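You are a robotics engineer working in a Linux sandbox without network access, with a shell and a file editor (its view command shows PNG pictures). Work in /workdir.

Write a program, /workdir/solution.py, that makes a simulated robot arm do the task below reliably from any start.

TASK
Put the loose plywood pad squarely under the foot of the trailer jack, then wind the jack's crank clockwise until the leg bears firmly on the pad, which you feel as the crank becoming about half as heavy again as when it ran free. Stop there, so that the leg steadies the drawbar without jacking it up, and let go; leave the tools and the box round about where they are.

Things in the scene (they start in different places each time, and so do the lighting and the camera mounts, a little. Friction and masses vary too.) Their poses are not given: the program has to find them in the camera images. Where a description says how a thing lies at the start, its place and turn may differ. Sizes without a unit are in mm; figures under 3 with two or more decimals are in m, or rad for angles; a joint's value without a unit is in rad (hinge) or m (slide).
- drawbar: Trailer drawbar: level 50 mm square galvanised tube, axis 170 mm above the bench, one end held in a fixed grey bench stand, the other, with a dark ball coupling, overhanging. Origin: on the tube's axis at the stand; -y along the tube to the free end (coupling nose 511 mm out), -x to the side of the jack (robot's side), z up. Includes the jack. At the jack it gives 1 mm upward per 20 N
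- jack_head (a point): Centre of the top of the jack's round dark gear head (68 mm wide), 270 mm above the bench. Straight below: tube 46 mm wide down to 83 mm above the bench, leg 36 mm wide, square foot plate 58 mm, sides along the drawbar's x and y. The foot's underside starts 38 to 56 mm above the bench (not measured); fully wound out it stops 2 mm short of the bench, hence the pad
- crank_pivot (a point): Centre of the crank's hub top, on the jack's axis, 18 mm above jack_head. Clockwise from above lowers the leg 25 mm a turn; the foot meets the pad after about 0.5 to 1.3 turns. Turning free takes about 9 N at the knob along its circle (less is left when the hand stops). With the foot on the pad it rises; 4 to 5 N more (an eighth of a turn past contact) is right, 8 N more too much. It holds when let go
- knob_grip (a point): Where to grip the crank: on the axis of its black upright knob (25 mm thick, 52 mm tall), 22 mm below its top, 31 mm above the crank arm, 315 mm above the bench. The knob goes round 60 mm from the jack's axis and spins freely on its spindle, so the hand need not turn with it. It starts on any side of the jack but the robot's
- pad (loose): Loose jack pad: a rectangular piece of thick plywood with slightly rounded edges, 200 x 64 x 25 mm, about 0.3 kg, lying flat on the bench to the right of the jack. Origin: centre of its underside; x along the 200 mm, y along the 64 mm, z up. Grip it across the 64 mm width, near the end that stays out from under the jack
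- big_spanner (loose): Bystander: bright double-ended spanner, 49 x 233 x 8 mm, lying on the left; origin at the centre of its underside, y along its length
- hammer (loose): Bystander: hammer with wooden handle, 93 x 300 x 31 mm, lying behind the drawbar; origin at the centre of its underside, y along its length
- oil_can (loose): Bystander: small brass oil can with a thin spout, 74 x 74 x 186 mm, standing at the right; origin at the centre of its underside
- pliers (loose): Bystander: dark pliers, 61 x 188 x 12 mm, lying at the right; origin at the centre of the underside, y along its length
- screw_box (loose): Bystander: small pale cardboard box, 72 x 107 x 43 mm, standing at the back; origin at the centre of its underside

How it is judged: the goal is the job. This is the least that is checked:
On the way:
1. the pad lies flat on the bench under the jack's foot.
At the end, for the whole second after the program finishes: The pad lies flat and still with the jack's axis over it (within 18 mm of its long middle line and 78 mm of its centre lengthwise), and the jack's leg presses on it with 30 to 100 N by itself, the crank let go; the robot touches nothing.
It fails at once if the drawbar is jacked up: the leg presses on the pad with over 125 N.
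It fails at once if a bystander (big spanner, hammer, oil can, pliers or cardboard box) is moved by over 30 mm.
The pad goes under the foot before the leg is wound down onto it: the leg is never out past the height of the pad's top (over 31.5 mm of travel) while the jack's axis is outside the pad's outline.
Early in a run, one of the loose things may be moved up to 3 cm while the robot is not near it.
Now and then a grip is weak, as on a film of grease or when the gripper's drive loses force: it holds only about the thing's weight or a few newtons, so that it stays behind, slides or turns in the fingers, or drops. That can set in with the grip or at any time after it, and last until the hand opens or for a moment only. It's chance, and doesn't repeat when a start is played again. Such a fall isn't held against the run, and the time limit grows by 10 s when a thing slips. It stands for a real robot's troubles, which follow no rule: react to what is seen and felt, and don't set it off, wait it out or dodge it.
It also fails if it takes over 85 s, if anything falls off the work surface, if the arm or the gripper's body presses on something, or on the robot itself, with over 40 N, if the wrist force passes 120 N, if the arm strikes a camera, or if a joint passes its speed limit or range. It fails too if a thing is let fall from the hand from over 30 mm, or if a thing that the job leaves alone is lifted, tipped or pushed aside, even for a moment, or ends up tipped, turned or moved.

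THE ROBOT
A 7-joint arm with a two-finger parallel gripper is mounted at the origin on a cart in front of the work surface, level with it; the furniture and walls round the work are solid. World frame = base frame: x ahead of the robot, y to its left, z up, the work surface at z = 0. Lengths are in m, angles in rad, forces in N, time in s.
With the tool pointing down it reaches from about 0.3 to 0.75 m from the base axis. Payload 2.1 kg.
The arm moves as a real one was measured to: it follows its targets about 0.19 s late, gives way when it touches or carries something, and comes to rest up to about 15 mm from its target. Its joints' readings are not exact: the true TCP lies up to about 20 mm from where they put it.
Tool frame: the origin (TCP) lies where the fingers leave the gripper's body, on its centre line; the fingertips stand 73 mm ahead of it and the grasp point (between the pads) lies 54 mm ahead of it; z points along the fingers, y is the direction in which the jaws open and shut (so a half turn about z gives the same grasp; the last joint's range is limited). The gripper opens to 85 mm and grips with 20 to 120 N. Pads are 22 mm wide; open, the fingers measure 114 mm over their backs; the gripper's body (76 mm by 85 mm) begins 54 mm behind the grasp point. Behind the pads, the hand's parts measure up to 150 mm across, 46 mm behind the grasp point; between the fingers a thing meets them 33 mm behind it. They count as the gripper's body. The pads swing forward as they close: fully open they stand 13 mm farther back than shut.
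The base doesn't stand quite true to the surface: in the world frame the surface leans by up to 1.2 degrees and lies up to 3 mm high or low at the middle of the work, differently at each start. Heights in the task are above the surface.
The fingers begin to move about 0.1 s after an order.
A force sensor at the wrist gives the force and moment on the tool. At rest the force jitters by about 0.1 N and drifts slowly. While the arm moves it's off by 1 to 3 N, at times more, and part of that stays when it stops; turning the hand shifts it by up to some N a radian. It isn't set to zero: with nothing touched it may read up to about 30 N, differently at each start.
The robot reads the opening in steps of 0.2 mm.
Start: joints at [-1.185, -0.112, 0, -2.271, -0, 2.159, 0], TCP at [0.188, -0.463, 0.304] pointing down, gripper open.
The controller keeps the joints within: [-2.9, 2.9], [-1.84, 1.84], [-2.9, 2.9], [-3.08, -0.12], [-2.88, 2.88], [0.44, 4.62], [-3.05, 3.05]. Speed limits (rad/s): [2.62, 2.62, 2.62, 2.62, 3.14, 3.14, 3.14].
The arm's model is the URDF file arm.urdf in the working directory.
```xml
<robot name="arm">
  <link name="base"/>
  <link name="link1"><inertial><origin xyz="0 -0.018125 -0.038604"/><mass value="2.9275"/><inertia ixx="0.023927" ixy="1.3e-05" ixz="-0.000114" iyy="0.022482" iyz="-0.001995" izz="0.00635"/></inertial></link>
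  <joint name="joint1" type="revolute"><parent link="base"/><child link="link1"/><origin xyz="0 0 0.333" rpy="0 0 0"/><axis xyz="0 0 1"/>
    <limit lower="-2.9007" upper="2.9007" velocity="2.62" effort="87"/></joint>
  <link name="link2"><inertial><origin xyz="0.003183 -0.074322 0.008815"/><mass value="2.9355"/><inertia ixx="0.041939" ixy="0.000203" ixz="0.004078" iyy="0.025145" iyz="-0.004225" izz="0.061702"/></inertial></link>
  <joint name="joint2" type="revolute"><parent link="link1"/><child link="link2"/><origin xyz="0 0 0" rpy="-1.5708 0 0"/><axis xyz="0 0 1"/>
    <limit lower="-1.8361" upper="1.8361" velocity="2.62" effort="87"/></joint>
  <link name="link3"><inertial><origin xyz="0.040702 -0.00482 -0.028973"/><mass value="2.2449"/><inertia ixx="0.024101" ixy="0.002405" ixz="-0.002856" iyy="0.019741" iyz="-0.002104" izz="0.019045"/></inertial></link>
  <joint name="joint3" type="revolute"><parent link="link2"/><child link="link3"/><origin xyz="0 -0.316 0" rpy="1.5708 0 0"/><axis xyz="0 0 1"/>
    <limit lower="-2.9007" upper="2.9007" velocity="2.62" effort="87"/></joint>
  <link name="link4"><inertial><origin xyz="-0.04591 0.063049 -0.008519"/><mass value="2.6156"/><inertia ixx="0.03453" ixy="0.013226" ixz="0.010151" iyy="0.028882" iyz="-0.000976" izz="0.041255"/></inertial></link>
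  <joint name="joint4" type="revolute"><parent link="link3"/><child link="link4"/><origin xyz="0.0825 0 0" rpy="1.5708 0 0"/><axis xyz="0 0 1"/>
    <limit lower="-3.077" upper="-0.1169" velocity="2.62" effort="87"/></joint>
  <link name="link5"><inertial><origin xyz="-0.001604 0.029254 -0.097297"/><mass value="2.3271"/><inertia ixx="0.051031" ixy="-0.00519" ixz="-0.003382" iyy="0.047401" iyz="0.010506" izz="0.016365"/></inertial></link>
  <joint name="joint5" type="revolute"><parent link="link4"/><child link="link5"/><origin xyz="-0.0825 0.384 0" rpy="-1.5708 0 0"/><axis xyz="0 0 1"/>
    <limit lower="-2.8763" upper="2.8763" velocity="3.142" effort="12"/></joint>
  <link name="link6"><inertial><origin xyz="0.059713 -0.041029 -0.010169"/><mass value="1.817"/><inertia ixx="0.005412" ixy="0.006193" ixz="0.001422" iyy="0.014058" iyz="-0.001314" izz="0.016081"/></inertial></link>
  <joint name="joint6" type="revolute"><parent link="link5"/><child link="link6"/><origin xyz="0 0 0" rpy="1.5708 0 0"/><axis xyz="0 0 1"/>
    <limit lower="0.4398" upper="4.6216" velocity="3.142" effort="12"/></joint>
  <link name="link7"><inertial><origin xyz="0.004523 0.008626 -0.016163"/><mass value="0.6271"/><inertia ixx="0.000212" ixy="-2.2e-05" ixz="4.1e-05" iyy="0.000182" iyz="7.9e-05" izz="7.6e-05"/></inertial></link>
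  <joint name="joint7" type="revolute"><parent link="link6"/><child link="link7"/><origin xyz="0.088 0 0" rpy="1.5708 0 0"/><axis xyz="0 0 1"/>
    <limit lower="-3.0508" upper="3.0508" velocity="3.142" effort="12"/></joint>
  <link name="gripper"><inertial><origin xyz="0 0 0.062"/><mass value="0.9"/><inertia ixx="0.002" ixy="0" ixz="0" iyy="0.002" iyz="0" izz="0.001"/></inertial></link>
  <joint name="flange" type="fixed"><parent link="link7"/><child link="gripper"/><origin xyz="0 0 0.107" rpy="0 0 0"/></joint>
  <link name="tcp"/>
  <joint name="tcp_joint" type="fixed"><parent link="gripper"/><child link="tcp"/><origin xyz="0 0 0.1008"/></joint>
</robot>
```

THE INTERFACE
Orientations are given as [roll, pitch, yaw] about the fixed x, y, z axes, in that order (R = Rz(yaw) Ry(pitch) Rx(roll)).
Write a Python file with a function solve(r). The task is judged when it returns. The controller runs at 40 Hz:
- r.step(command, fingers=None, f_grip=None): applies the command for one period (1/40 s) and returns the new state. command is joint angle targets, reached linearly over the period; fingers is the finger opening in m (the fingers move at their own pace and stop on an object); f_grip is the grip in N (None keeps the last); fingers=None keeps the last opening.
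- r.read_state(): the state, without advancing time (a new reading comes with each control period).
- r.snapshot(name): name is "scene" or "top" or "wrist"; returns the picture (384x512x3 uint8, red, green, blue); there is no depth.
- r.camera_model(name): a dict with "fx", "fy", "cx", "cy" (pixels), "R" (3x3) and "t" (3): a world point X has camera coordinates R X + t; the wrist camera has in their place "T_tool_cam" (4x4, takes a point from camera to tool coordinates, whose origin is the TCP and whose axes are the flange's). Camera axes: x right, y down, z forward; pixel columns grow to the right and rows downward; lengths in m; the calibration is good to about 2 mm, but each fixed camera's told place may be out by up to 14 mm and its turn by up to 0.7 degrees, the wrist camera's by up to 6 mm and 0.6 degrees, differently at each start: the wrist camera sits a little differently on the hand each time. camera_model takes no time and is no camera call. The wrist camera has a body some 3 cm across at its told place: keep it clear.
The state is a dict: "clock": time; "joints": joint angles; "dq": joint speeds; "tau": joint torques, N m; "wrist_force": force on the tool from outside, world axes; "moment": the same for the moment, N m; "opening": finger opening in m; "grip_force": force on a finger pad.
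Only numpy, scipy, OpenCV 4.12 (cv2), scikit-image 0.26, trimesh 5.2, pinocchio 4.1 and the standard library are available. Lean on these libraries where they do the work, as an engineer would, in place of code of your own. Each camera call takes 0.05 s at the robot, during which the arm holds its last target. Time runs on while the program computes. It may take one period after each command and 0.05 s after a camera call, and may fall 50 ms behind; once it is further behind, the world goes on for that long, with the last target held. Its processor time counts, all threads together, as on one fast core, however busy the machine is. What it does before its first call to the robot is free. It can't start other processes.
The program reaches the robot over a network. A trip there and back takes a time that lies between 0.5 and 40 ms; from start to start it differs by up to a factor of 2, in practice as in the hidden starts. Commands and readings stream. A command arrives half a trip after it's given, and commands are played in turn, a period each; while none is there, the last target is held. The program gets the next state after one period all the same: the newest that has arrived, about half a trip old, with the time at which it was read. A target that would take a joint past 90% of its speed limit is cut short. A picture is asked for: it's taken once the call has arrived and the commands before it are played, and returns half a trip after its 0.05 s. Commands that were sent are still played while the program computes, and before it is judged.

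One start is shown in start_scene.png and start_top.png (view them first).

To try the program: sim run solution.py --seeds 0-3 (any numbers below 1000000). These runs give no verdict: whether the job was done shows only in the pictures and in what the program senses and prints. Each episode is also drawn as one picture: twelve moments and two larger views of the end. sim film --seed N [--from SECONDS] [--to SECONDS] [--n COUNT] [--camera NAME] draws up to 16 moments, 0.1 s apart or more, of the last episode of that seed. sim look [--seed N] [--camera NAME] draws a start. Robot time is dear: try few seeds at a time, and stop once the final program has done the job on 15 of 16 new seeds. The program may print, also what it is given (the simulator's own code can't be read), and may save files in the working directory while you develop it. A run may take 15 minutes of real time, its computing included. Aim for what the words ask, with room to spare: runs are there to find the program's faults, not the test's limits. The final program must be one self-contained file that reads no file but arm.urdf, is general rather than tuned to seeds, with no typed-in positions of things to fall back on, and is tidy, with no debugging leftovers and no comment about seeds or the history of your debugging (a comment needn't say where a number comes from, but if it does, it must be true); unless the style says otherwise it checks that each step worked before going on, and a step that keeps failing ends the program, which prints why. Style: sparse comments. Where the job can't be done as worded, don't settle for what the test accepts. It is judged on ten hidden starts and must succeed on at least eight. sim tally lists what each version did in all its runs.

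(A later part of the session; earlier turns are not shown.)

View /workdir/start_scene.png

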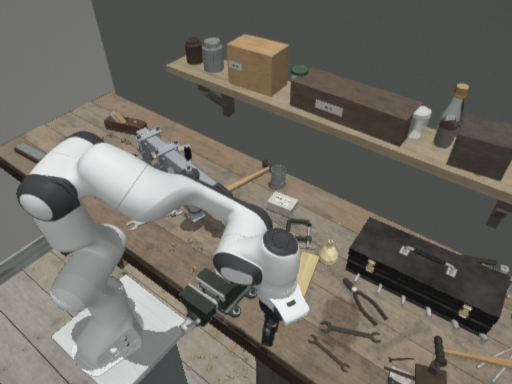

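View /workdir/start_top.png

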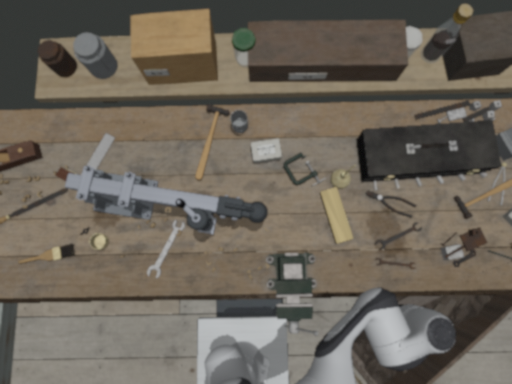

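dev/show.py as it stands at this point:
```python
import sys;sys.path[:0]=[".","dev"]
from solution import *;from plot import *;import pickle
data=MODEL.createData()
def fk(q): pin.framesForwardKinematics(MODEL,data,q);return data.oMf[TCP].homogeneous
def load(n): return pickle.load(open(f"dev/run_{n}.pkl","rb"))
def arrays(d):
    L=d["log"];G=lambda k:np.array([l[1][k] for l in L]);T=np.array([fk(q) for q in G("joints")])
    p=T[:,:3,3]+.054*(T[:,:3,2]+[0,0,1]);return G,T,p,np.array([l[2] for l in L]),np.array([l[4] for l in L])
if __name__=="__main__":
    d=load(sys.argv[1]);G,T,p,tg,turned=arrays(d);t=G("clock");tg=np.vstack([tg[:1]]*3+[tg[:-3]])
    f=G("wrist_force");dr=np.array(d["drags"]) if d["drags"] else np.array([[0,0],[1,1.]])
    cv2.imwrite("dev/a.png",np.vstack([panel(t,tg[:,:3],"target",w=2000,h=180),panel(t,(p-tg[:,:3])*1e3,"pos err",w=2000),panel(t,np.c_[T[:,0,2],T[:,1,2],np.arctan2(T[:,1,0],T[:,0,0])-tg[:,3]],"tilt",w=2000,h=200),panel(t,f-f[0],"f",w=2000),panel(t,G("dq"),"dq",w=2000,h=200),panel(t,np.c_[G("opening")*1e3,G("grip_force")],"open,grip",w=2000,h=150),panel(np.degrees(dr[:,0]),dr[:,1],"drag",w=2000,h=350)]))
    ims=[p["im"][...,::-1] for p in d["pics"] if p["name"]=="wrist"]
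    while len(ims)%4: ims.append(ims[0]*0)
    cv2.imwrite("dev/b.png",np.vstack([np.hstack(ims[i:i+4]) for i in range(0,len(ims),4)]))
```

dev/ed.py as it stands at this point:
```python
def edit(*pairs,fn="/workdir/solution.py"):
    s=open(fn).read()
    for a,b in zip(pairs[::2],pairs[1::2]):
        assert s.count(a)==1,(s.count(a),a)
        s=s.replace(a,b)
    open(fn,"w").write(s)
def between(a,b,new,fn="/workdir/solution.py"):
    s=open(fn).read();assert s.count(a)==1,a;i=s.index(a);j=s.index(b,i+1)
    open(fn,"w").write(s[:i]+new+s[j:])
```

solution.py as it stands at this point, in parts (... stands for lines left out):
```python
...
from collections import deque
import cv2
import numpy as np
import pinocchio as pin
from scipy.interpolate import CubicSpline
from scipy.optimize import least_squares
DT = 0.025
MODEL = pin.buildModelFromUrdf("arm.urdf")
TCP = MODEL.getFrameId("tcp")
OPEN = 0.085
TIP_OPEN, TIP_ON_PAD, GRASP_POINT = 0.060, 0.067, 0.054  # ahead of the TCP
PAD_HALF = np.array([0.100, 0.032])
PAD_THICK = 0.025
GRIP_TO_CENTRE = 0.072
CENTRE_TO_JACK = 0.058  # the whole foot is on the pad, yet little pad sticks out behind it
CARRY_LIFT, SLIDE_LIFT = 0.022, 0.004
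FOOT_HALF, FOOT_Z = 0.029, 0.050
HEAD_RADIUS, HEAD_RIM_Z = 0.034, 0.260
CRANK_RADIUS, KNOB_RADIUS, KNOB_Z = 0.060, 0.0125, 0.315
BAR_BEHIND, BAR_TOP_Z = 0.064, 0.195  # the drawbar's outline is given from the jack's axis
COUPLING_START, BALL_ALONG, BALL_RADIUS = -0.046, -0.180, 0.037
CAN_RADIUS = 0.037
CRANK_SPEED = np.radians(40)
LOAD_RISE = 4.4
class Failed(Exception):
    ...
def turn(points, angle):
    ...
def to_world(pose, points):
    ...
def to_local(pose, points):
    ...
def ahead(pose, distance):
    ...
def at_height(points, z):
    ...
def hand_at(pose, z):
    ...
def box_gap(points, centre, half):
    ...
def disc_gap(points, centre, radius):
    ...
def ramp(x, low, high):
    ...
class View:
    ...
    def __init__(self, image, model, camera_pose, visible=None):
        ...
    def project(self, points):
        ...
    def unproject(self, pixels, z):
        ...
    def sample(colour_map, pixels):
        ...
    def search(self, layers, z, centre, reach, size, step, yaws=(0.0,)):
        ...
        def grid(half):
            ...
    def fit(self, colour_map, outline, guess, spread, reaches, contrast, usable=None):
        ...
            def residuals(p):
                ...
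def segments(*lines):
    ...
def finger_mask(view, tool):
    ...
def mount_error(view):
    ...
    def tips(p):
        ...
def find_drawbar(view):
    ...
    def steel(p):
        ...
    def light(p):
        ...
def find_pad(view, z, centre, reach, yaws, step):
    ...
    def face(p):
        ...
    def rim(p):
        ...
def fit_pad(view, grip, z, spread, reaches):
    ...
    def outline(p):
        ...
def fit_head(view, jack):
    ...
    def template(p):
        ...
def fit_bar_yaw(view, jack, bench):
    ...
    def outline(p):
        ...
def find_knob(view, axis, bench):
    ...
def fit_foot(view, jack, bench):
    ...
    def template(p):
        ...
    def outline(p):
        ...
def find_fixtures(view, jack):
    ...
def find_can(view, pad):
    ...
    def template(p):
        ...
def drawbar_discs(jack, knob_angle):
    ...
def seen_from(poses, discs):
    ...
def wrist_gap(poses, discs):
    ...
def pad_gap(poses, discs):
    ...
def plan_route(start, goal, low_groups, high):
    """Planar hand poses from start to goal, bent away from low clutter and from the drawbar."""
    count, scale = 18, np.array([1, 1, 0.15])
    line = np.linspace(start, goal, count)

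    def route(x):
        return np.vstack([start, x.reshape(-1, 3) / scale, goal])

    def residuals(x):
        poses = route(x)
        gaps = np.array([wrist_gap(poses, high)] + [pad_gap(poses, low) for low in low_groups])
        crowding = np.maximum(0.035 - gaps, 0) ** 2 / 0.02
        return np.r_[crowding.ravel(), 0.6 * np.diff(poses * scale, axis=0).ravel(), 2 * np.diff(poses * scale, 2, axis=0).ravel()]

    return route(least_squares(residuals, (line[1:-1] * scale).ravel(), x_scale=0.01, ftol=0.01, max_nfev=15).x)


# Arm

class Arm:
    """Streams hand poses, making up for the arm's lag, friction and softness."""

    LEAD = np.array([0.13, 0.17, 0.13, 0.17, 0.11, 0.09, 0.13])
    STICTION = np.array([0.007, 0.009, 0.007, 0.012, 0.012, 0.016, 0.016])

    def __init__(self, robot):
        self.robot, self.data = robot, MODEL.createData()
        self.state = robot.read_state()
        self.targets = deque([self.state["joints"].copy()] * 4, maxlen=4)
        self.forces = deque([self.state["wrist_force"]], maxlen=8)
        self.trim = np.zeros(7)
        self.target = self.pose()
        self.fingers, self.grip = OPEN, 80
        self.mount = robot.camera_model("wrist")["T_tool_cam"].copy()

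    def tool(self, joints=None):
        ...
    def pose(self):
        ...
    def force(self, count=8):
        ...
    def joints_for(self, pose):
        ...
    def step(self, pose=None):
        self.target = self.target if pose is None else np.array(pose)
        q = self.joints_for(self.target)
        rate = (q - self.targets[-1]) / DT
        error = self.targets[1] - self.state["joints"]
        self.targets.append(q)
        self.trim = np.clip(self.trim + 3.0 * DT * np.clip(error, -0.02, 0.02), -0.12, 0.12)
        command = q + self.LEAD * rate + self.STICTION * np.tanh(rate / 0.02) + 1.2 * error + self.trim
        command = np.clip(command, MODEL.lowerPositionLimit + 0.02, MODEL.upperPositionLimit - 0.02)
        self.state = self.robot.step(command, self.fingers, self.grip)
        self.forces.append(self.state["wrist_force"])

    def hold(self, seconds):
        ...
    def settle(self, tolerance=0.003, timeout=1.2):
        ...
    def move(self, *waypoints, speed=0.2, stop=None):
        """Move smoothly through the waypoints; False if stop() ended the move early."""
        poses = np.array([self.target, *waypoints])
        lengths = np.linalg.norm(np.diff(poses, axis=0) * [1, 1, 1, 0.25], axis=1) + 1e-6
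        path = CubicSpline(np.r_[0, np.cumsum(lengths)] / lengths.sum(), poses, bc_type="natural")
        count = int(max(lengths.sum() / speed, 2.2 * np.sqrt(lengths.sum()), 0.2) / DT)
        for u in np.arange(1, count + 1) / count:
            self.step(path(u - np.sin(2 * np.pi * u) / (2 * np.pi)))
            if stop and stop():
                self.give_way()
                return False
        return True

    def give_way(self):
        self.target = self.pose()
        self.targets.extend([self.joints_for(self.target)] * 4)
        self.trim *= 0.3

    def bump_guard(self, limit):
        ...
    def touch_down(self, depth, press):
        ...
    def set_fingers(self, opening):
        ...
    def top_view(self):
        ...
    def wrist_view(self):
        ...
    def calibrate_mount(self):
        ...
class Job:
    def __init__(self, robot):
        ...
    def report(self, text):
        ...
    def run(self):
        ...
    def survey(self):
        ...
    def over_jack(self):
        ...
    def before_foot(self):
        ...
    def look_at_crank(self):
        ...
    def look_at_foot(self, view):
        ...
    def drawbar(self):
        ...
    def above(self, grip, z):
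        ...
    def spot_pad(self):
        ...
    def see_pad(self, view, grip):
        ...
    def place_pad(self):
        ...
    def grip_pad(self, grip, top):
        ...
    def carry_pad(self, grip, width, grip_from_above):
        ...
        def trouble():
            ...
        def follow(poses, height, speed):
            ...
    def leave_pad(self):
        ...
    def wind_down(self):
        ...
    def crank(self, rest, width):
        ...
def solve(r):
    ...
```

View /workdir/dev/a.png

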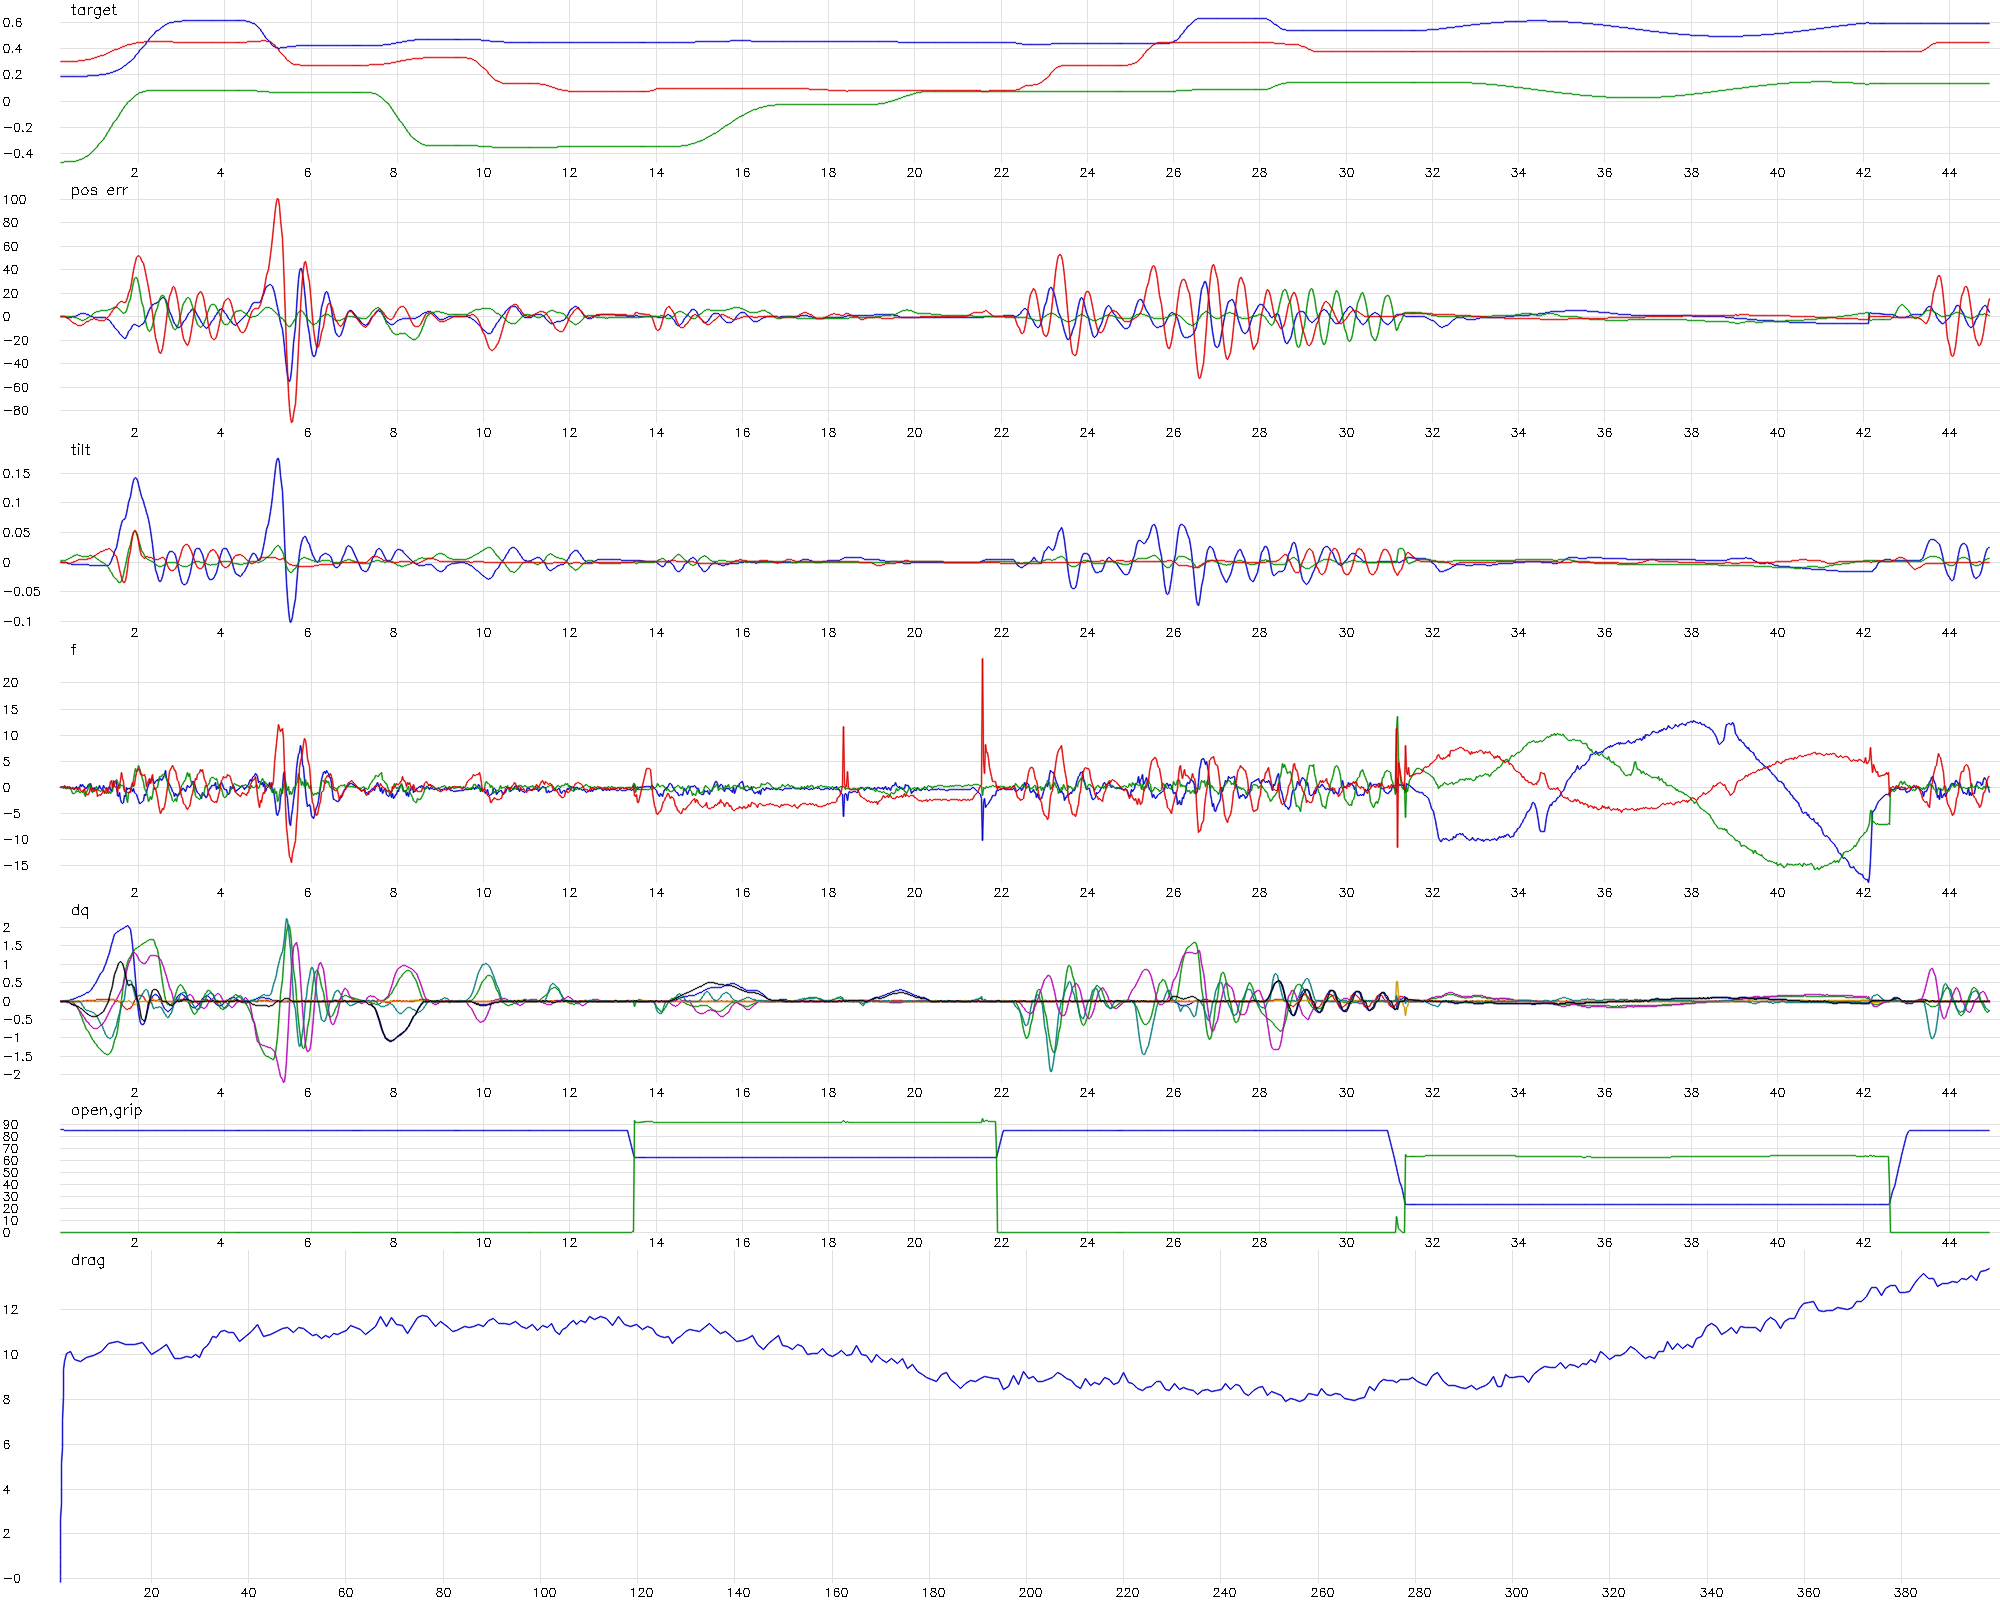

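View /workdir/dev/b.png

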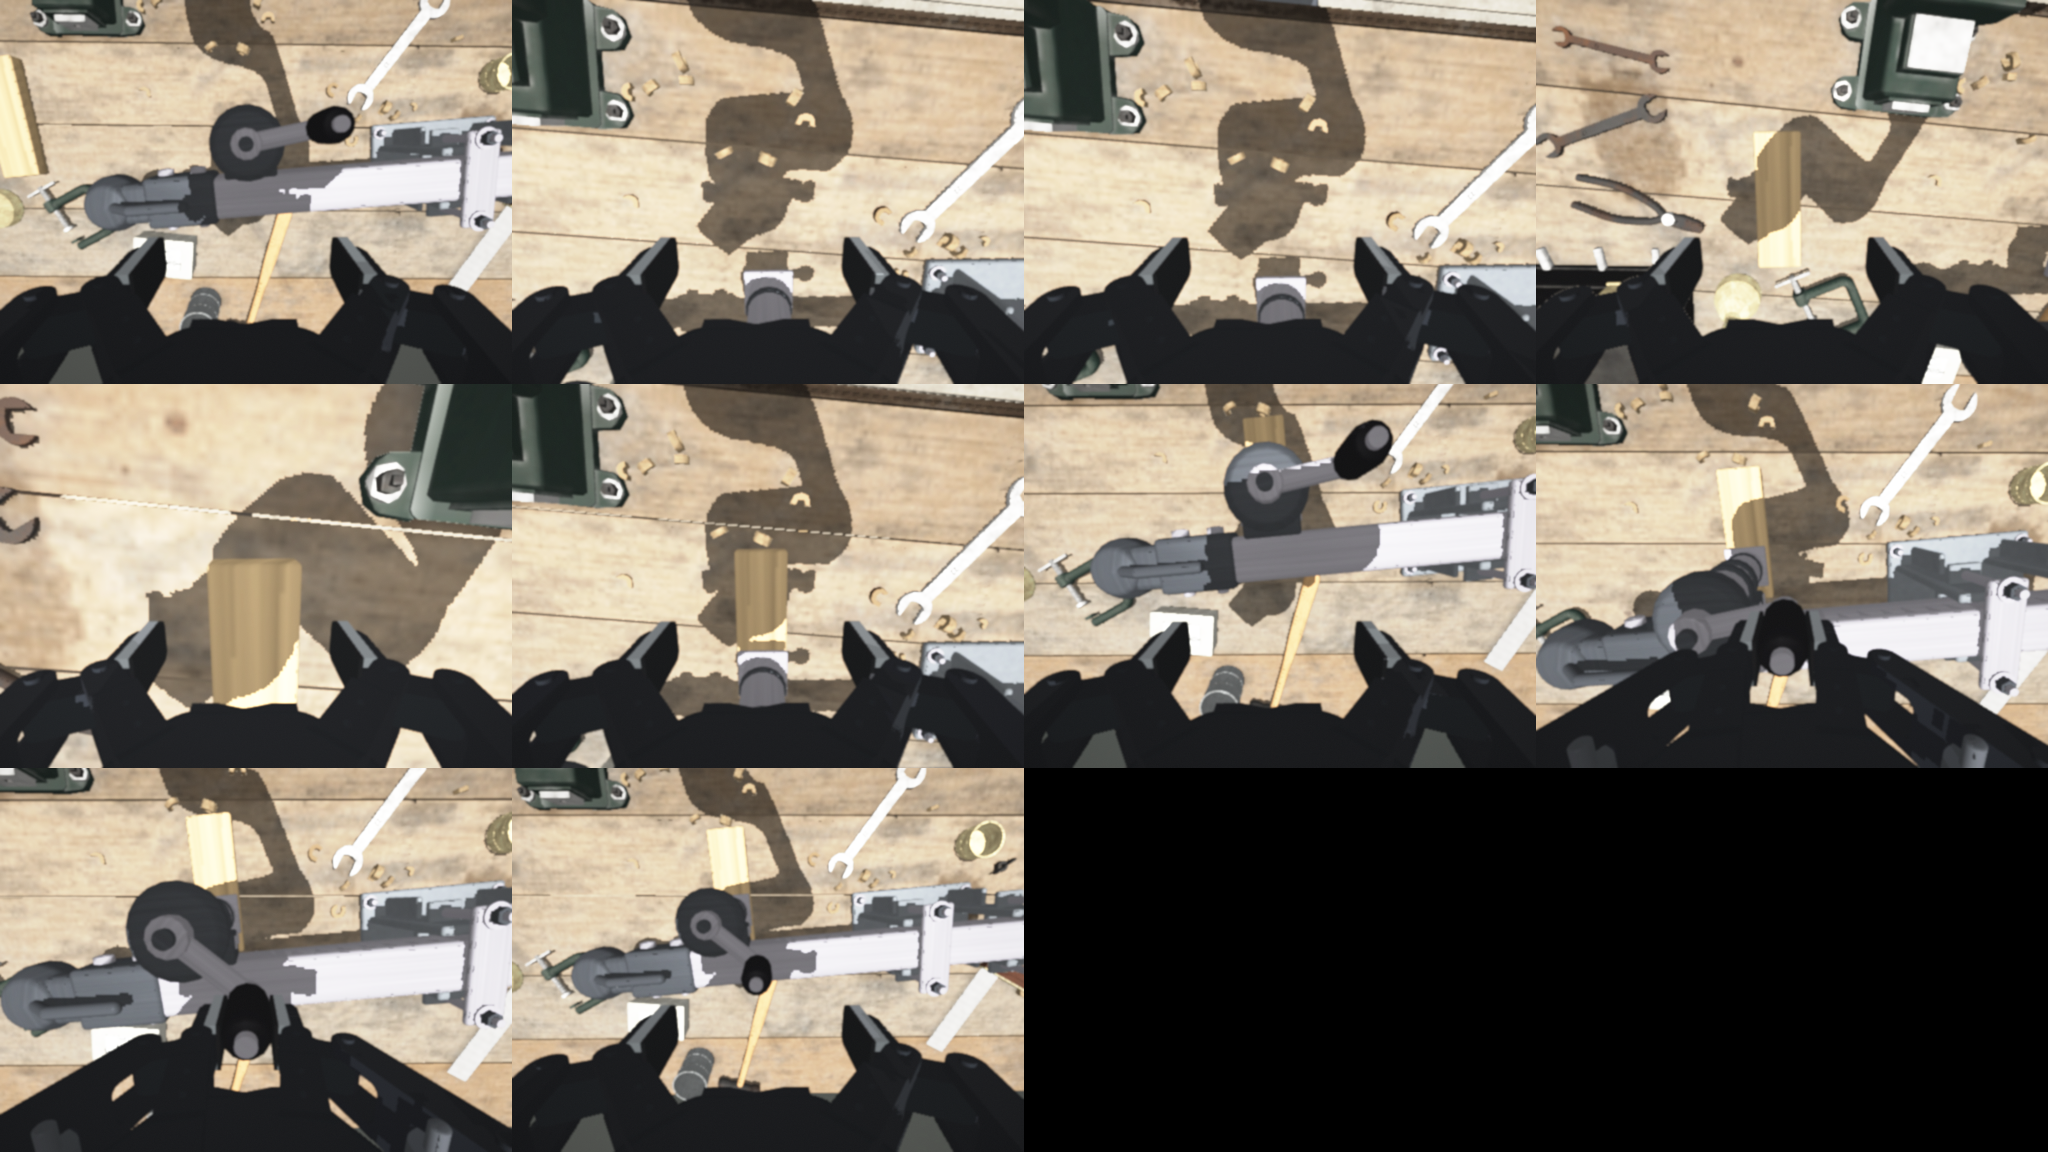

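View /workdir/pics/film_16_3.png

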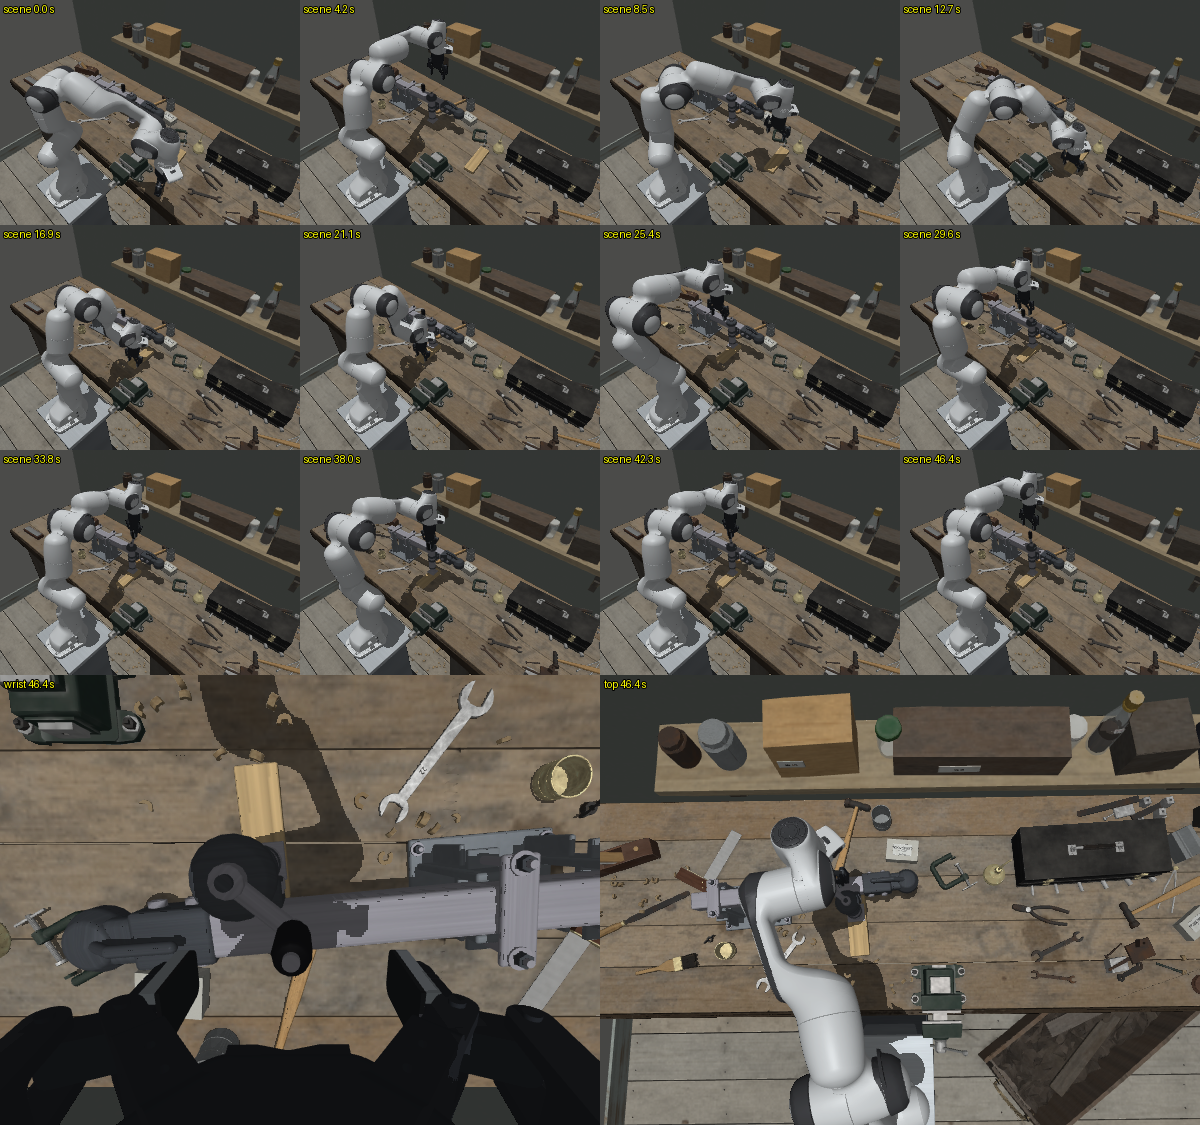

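```bash
cd /workdir; cat > dev/ident.py <<'E'
import sys;sys.path[:0]=[".","dev"]
from show import *
np.set_printoptions(precision=3,suppress=True,linewidth=170)
d=load(sys.argv[1]);G,T,p,tg,tu=arrays(d);t=G("clock");q,dq,tau=G("joints"),G("dq"),G("tau");qc=np.array([l[0] for l in d["log"]])
m,dd=MODEL,data
ok=(G("grip_force")<1)&(np.convolve(np.r_[0,np.diff(t)]>.03,np.ones(13),"same")==0)
g=np.array([pin.computeGeneralizedGravity(m,dd,a).copy() for a in q])
J=np.array([pin.computeFrameJacobian(m,dd,a,TCP,pin.LOCAL_WORLD_ALIGNED).copy() for a in q])
for lag in(0.025,.04,.05,.06,.075,.09,.1,.125):
    qd=np.array([np.interp(t-lag,t,qc[:,j]) for j in range(7)]).T;e=qd-q;cols=[]
    for j in range(7):
        for v in(e,-dq):
            c=np.zeros_like(e);c[:,j]=v[:,j];cols.append(c)
    for v in(e,-dq):
        for sl in(slice(0,3),slice(3,6)): cols.append(np.einsum("nij,nik,nk->nj",J[:,sl],J[:,sl],v))
    for j in range(7):
        c=np.zeros_like(e);c[:,j]=1;cols.append(c)
    A=np.stack([c[ok].ravel() for c in cols],1);b=(tau-g)[ok].ravel()
    x=np.linalg.lstsq(A,b,rcond=None)[0];print(lag,np.std(A@x-b).round(3),"K",x[0:14:2],"D",x[1:14:2],x[14:18])
ddq=np.gradient(dq,t,axis=0);inv=np.array([pin.rnea(m,dd,a,b,c).copy() for a,b,c in zip(q,dq,ddq)])
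for j in range(7):
    k=ok&(abs(dq[:,j])>.03);A=np.c_[ddq[k,j],dq[k,j],np.sign(dq[k,j]),np.ones(k.sum())];b=(tau-inv)[k,j];x=np.linalg.lstsq(A,b,rcond=None)[0];print(j,x,np.std(A@x-b))
print(np.unique(np.diff(t).round(3),return_counts=True))
E
python dev/ident.py 3
```

```text
0.025 1.606 K [23.013 27.627 85.284 -5.931 61.831 11.883  2.978] D [ 6.268  6.108  4.297  0.603 11.186  0.374 -0.718] [223.313 -12.473  19.717  -4.249]
0.04 1.578 K [28.919 30.542 84.334 -6.403 62.232 13.207  3.447] D [ 6.774  6.647  5.596  0.58  10.738  0.626 -0.65 ] [246.257 -15.17   23.593  -4.456]
0.05 1.568 K [33.762 32.786 83.112 -6.749 62.268 14.254  3.969] D [ 7.177  7.069  6.418  0.548 10.229  0.827 -0.571] [262.817 -17.152  26.409  -4.602]
0.06 1.586 K [39.304 35.484 82.925 -7.232 62.641 15.606  4.75 ] D [ 7.632  7.562  7.024  0.496  9.325  1.036 -0.466] [281.072 -19.392  28.972  -4.777]
0.075 1.645 K [49.438 40.311 81.556 -8.06  62.635 18.204  6.662] D [ 8.409  8.461  7.806  0.369  7.515  1.428 -0.21 ] [309.721 -22.951  32.963  -5.029]
0.09 1.77 K [61.602 46.601 80.902 -9.189 62.666 21.918  9.71 ] D [9.243 9.593 8.037 0.166 4.728 1.872 0.152] [338.616 -26.728  35.883  -5.263]
0.1 1.889 K [70.278 51.676 79.62  -9.991 62.18  25.078 12.583] D [ 9.706 10.52   8.035 -0.025  2.537  2.218  0.468] [355.451 -28.986  37.391  -5.364]
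0.125 2.322 K [ 85.56   67.798  77.862 -11.669  60.554  35.087  21.127] D [ 9.605 13.286  7.013 -0.592 -3.368  2.902  1.172] [372.934 -32.159  35.571  -5.266]
0 [ 0.279  0.131  0.944 -0.286] 0.30903678931578177
1 [ 0.208 -0.199  1.165 -1.914] 0.6048928025325693
2 [ 0.197  1.663  0.675 -0.027] 0.2730152930663155
3 [0.143 0.077 0.797 0.723] 0.44484339533785333
4 [0.074 0.693 0.723 0.087] 0.03289709881807537
5 [0.048 0.067 0.754 0.027] 0.09519719937278626
6 [0.039 0.022 0.32  0.   ] 0.02091268302034637
(array([0.025, 0.092, 0.1  , 0.15 , 0.167, 0.233]), array([1737,    2,    1,    1,    4,    1]))
```

```bash
cd /workdir; cat > dev/ident2.py <<'E'
exec(open("dev/ident.py").read().split("for lag in")[0])
from scipy.signal import lfilter
tt=np.arange(t[0],t[-1],.005)
def fit(lag,tf,ok,show=False):
    qd=np.array([np.interp(tt-lag,t,qc[:,j]) for j in range(7)]).T
    if tf: a=np.exp(-.005/tf);qd=lfilter([1-a],[1,-a],qd-qd[0],axis=0)+qd[0]
    qd=np.array([np.interp(t,tt,qd[:,j]) for j in range(7)]).T;e=qd-q;cols=[]
    for j in range(7):
        for v in(e,-dq):
            c=np.zeros_like(e);c[:,j]=v[:,j];cols.append(c)
    for v in(e,-dq):
        for sl in(slice(0,3),slice(3,6)): cols.append(np.einsum("nij,nik,nk->nj",J[:,sl],J[:,sl],v))
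    for j in range(7):
        c=np.zeros_like(e);c[:,j]=1;cols.append(c)
    A=np.stack([c for c in cols],-1);b=(tau-g)
    x=np.linalg.lstsq(A[ok].reshape(-1,25),b[ok].ravel(),rcond=None)[0];r=A@x-b
    return r[ok].std(),x,r,b
k=ok&(((t>7.5)&(t<13))|((t>27)&(t<31))|((t>2.7)&(t<4.2))|(t>43.7))
res=[]
for tf in(0,.02,.04,.06):
    for lag in np.arange(0,.13,.0125):
        s,x,r,b=fit(lag,tf,k);res.append((s,lag,tf))
for s,lag,tf in sorted(res)[:6]:
    x=fit(lag,tf,k)[1];print(round(s,3),lag,tf,"K",x[0:14:2],"D",x[1:14:2],x[14:18])
s,x,r,b=fit(*sorted(res)[0][1:],k)
cv2.imwrite("dev/a.png",np.vstack([panel(t,r,"res",w=2000),panel(t,b,"tau",w=2000),panel(t,np.gradient(qc,axis=0)/.025,"cmd rate",w=2000)]))
E
python dev/ident2.py 3
```

View /workdir/dev/a.png

```text
0.445 0.07500000000000001 0 K [39.94  45.884 43.689  4.324 38.708 28.682 12.029] D [ 5.734  7.363  4.302  2.767 32.162  3.151  1.516] [366.414  14.969  33.236   0.796]
0.45 0.05 0.02 K [34.837 45.093 47.904  3.034 40.219 28.747 12.836] D [ 5.571  7.203  3.991  2.52  27.92   3.165  1.672] [339.609  15.253  29.649   0.139]
0.458 0.0625 0 K [32.647 44.105 49.06   2.194 40.906 28.165 12.883] D [ 5.535  7.072  3.96   2.327 26.301  3.149  1.725] [322.453  15.144  28.141  -0.093]
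0.458 0.037500000000000006 0.04 K [36.894 46.92  46.902  4.317 39.35  29.992 13.068] D [ 5.496  7.376  3.66   2.805 28.95   3.169  1.622] [363.744  15.847  30.574   0.258]
0.458 0.0625 0.02 K [42.718 46.97  41.935  5.515 37.761 29.417 11.966] D [ 5.767  7.499  4.039  3.016 33.304  3.164  1.462] [387.259  15.34   34.703   0.986]
0.477 0.025 0.06 K [37.109 48.938 46.015  5.211 38.735 31.19  13.453] D [ 5.232  7.466  3.144  2.964 29.304  3.107  1.58 ] [381.223  16.694  29.69    0.199]
```

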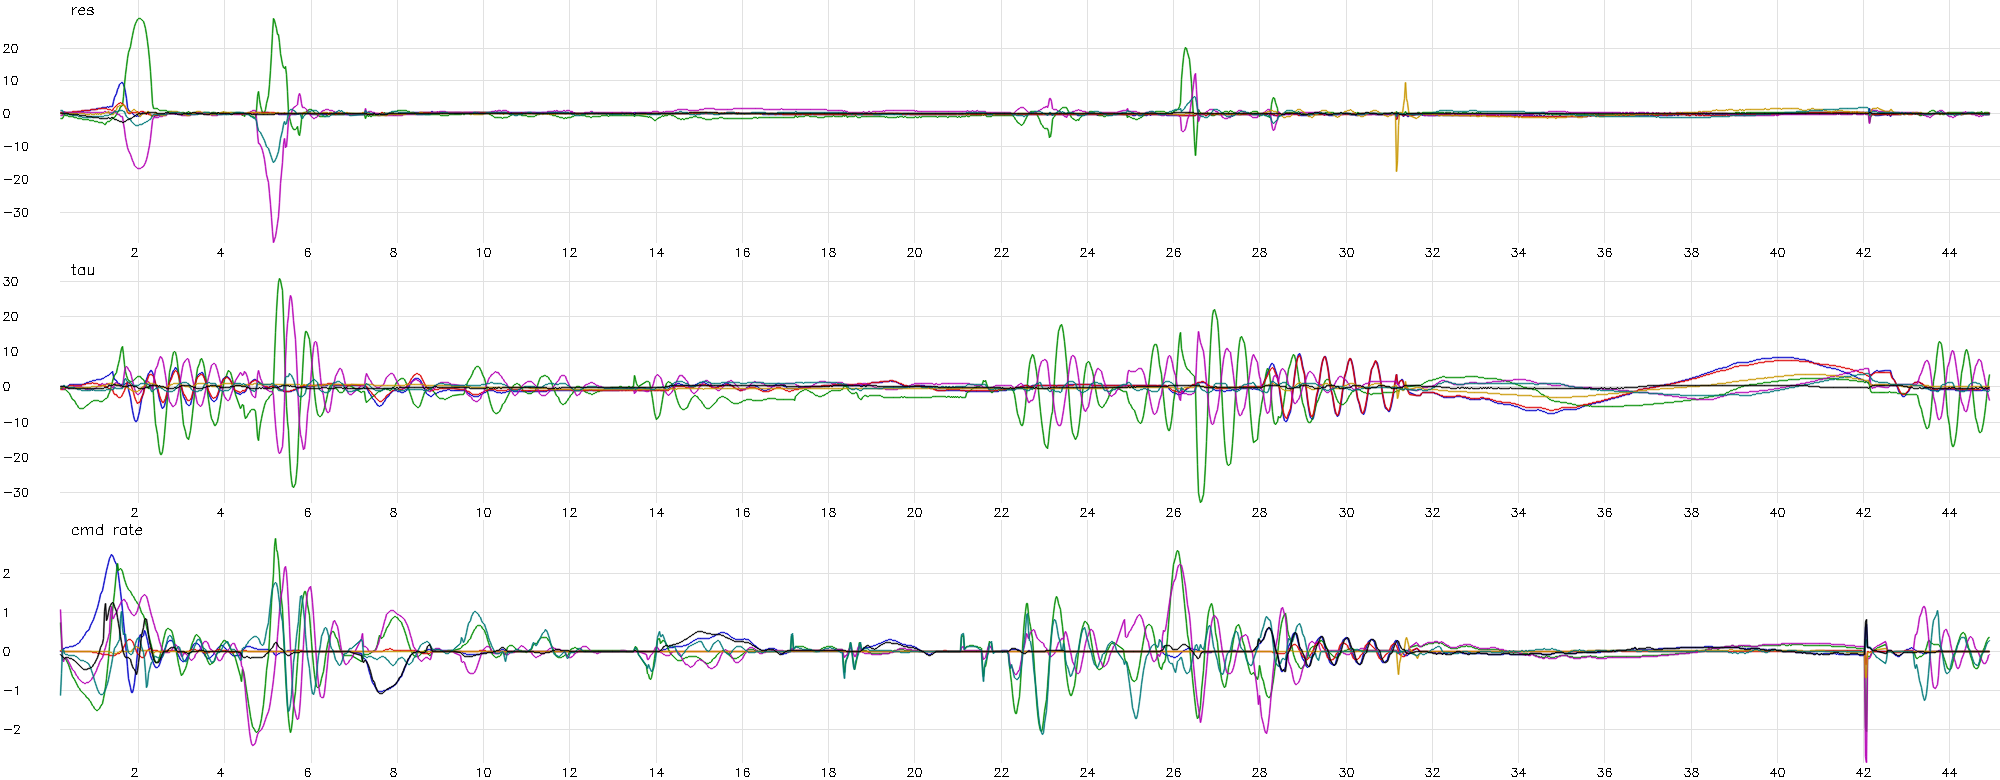

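```bash
cd /workdir; cat > dev/e3.py <<'E'
from ed import *
edit("    STICTION = np.array([0.007, 0.009, 0.007, 0.012, 0.012, 0.016, 0.016])\n","    STICTION = np.array([0.007, 0.009, 0.007, 0.012, 0.012, 0.016, 0.016])\n    KP, KI = 0.2, 2.0\n",
"self.trim + 3.0 * DT","self.trim + self.KI * DT","+ 1.2 * error","+ self.KP * error",
"copy()] * 4, maxlen=4)","copy()] * 6, maxlen=6)","error = self.targets[1] -","error = self.targets[self.IDX] -","(self.target)] * 4)","(self.target)] * 6)",
"    KP, KI = 0.2, 2.0","    KP, KI, IDX = 0.2, 2.0, 2",
"max(lengths.sum() / speed, 2.2 * np.sqrt(lengths.sum()), 0.2)","max(lengths.sum() / speed, 3.4 * np.sqrt(lengths.sum()), 0.3)",
"path(u - np.sin(2 * np.pi * u) / (2 * np.pi))","path(u ** 3 * (10 - 15 * u + 6 * u * u))")
E
python dev/e3.py; cat > dev/plant.py <<'E'
import sys;sys.path[:0]=[".","dev"]
from solution import *
class Plant:
    def __init__(s,delay):
        s.d=MODEL.createData();s.q=np.array([-1.185,-.11,0,-2.271,0,2.159,0]);s.v=np.zeros(7);s.t=0;s.cmds=deque([s.q.copy()]*(delay+2),maxlen=delay+2);s.log=[]
    def camera_model(s,n): return {"T_tool_cam":np.eye(4)}
    def read_state(s): return dict(clock=s.t,joints=s.q.copy(),dq=s.v.copy(),wrist_force=np.zeros(3),opening=.085)
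    def step(s,c,f=None,g=None):
        s.cmds.append(np.array(c));n=10;h=DT/n
        M=pin.crba(MODEL,s.d,s.q);M=np.triu(M)+np.triu(M,1).T+np.diag([.25,.2,.2,.15,.07,.05,.04]);J=pin.computeFrameJacobian(MODEL,s.d,s.q,TCP,pin.LOCAL_WORLD_ALIGNED)
        K=np.diag([45,40,45,20,38,27,12.])+J.T@np.diag([340]*3+[10]*3)@J;D=np.diag([6.5,7.3,4.5,4.5,4.5,3,1.7])+J.T@np.diag([30]*3+[1]*3)@J
        fr=np.array([.9,1.1,.7,.8,.72,.75,.32]);A=np.linalg.inv(M+h*D);f=np.zeros(7)
        for i in range(n):
            qc=s.cmds[0]+(s.cmds[1]-s.cmds[0])*(i+1)/n
            v=A@(M@s.v+h*(K@(qc-s.q)+[0,1.2,0,-.7,0,0,0]))+A@f*h
            for _ in range(2):
                for j in range(7):
                    nf=min(max(f[j]-v[j]/A[j,j]/h,-fr[j]),fr[j]);v+=A[:,j]*(nf-f[j])*h;f[j]=nf
            s.v=v;s.q=s.q+h*v
        s.t+=DT;s.log.append(np.r_[s.t,s.arm.pose()-s.arm.targets_pose[0],s.arm.tool()[:2,2],s.v]);s.arm.targets_pose.append(s.arm.target.copy());return s.read_state()
def trial(delay):
    P=Plant(delay);a=P.arm=Arm(P);a.targets_pose=deque([a.target]*5,maxlen=5);ts=[];ov=[]
    for w,sp in(([[.42,.08,.45,0],[.62,.08,.45,0]],.25),([[.42,.08,.43,0],[.42,.08,.275,0]],.2),([[.44,-.3,.33,.2]],.2),([[.44,-.3,.12,.2]],.15),([[.44,-.3,.075,.2]],.06),([[.44,-.3,.1,.2]],.06),([[.44,0,.1,0]],.11),([[.44,0.003,.1,0]],.11)):
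        a.move(*np.array(w),speed=sp);t=P.t;n=len(P.log);a.settle(.001,2);ts.append(P.t-t);ov.append(np.linalg.norm(np.array(P.log[n:])[:,1:4],axis=1).max())
    L=np.array(P.log);return L,np.array(ts),np.array(ov)
if __name__=="__main__":
    np.set_printoptions(precision=1,suppress=True)
    L0,S0=Arm.LEAD.copy(),Arm.STICTION.copy()
    for kp,ki,idx,ld,st in[(1.2,3,3,1,1),(.2,2,2,1,1),(0,2,2,1,1),(0,1.5,2,1,1),(.4,2,2,1,1),(.2,2,1,.8,1),(.2,2,0,.6,1),(.2,2,0,.6,.5),(.2,2,0,.6,0),(.2,2.5,1,.8,.5),(.3,3,0,.6,.5),(.2,2,2,1,0)]:
        Arm.KP,Arm.KI,Arm.IDX,Arm.LEAD,Arm.STICTION=kp,ki,idx,L0*ld,S0*st
        for dl in(2,4):
            L,ts,ov=trial(dl);print(kp,ki,idx,ld,st,"delay",dl,"settle",ts,ts.sum().round(1),"err",ov*1e3,"tilt %.3f vmax %.2f"%(abs(L[:,5:7]).max(),abs(L[:,7:]).max()))
E
OMP_NUM_THREADS=1 python dev/plant.py
```

```text
1.2 3 3 1 1 delay 2 settle [2.  1.6 1.4 1.7 1.2 1.2 0.8 0.3] 10.1 err [ 2.7  6.5  4.2  9.2  7.3 12.1  2.1  2.1] tilt 0.046 vmax 1.70
1.2 3 3 1 1 delay 4 settle [2.  1.1 1.8 1.5 1.5 1.6 0.6 0.6] 10.8 err [22.2  5.9  9.  12.1 18.1 18.7  1.5  1.5] tilt 0.063 vmax 1.80
0.2 2 2 1 1 delay 2 settle [1.5 1.7 2.  2.  1.7 1.7 1.  0.3] 11.9 err [ 7.6 16.7 11.9 19.7  9.2 10.9  4.5  2.8] tilt 0.071 vmax 1.66
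0.2 2 2 1 1 delay 4 settle [1.7 1.7 1.9 2.  1.5 1.6 1.9 1.2] 13.5 err [ 5.1 16.9  6.5 19.7 13.4 13.5  2.8  2.6] tilt 0.075 vmax 1.73
0 2 2 1 1 delay 2 settle [1.4 1.5 2.  2.  1.3 1.6 0.9 0.4] 11.2 err [ 8.7 20.5 14.2 25.  10.6 11.2  5.2  3.2] tilt 0.085 vmax 1.66
0 2 2 1 1 delay 4 settle [1.7 2.  1.9 2.  1.4 1.6 1.6 1.3] 13.4 err [ 7.9 23.3  9.1 23.2 13.3 13.   3.8  2.5] tilt 0.081 vmax 1.72
0 1.5 2 1 1 delay 2 settle [2.  2.  2.  2.  2.  2.  1.4 2. ] 15.4 err [ 7.9 18.6 13.1 23.1 10.7 11.1  6.2  2.8] tilt 0.086 vmax 1.66
0 1.5 2 1 1 delay 4 settle [2.  2.  2.  2.  2.  2.  2.  1.6] 15.6 err [ 5.7 23.9  8.  17.8 13.5 12.5  2.6  2.3] tilt 0.076 vmax 1.71
0.4 2 2 1 1 delay 2 settle [1.8 1.8 2.  2.  2.  1.8 1.2 0.3] 12.9 err [ 6.7 13.5 10.  15.6  8.4 10.5  4.1  2.8] tilt 0.061 vmax 1.66
0.4 2 2 1 1 delay 4 settle [1.7 1.5 1.9 2.  1.1 2.  1.6 1.1] 12.9 err [ 4.3 13.7  5.9 16.5 13.6 12.5  1.8  2.1] tilt 0.071 vmax 1.73
0.2 2 1 0.8 1 delay 2 settle [1.7 1.7 1.9 1.9 2.  1.7 1.1 1.8] 13.7 err [ 6.3 14.3 11.1 16.1  6.4  8.3  4.5  2.3] tilt 0.063 vmax 1.62
0.2 2 1 0.8 1 delay 4 settle [1.6 2.  1.2 1.6 1.7 2.  1.4 1.4] 12.9 err [ 3.9 17.1  7.  16.8 11.1 11.8  2.6  2. ] tilt 0.072 vmax 1.69
0.2 2 0 0.6 1 delay 2 settle [2.  1.6 1.7 2.  2.  2.  1.1 1.7] 14.0 err [ 4.7 11.8 10.4 13.1  5.7  7.1  4.9  1.9] tilt 0.062 vmax 1.59
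0.2 2 0 0.6 1 delay 4 settle [1.8 1.6 1.4 1.5 2.  1.9 2.  1.7] 13.8 err [ 2.9 16.9  6.2 12.8 10.3  9.4  1.4  1.5] tilt 0.070 vmax 1.66
0.2 2 0 0.6 0.5 delay 2 settle [2.  2.  1.8 2.  1.6 2.  0.9 0.1] 12.5 err [ 5.2  8.7  9.4 10.5  6.7  6.9  4.7  0.7] tilt 0.053 vmax 1.58
0.2 2 0 0.6 0.5 delay 4 settle [0.4 2.  1.2 1.5 2.  1.8 0.1 0.7] 9.7 err [ 2.9  8.1  4.2  8.7 10.4  7.9  0.3  2.2] tilt 0.053 vmax 1.66
0.2 2 0 0.6 0 delay 2 settle [2.  2.  2.  1.4 2.  2.  0.7 0.1] 12.2 err [5.8 6.8 8.8 9.1 7.5 5.8 3.7 1.2] tilt 0.046 vmax 1.58
0.2 2 0 0.6 0 delay 4 settle [1.8 1.8 1.4 1.9 2.  2.  0.1 0.2] 11.2 err [ 5.   6.3  3.3  6.5 10.4  7.6  0.8  2.1] tilt 0.043 vmax 1.65
0.2 2.5 1 0.8 0.5 delay 2 settle [1.4 1.3 1.7 1.3 1.8 1.4 0.7 0.4] 9.9 err [ 6.7 13.7  9.9 13.6  8.1  7.6  4.2  1.2] tilt 0.053 vmax 1.62
0.2 2.5 1 0.8 0.5 delay 4 settle [1.5 1.5 1.9 1.1 1.7 1.3 0.1 0.7] 9.8 err [ 3.3 14.5  6.3 16.3 11.8 10.5  1.   2.6] tilt 0.061 vmax 1.70
0.3 3 0 0.6 0.5 delay 2 settle [1.7 0.9 1.8 1.  1.3 1.6 0.6 0.1] 8.9 err [ 4.   8.8  7.9 11.   5.5  6.2  3.4  0.8] tilt 0.046 vmax 1.58
0.3 3 0 0.6 0.5 delay 4 settle [1.  1.2 1.9 0.9 1.4 1.3 0.1 0.2] 8.0 err [ 2.4 13.2  4.8 10.5 11.6  8.7  0.7  2.4] tilt 0.061 vmax 1.68
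0.2 2 2 1 0 delay 2 settle [2.  1.5 2.  2.  1.7 1.7 0.7 0.1] 11.7 err [ 8.3 13.8 10.5 12.3 11.6  8.8  4.1  0.5] tilt 0.055 vmax 1.66
0.2 2 2 1 0 delay 4 settle [1.7 1.9 1.5 1.6 2.  1.5 0.2 0.5] 10.9 err [ 3.8 13.7  5.3 14.8 14.5 11.9  1.3  2.4] tilt 0.054 vmax 1.72
```

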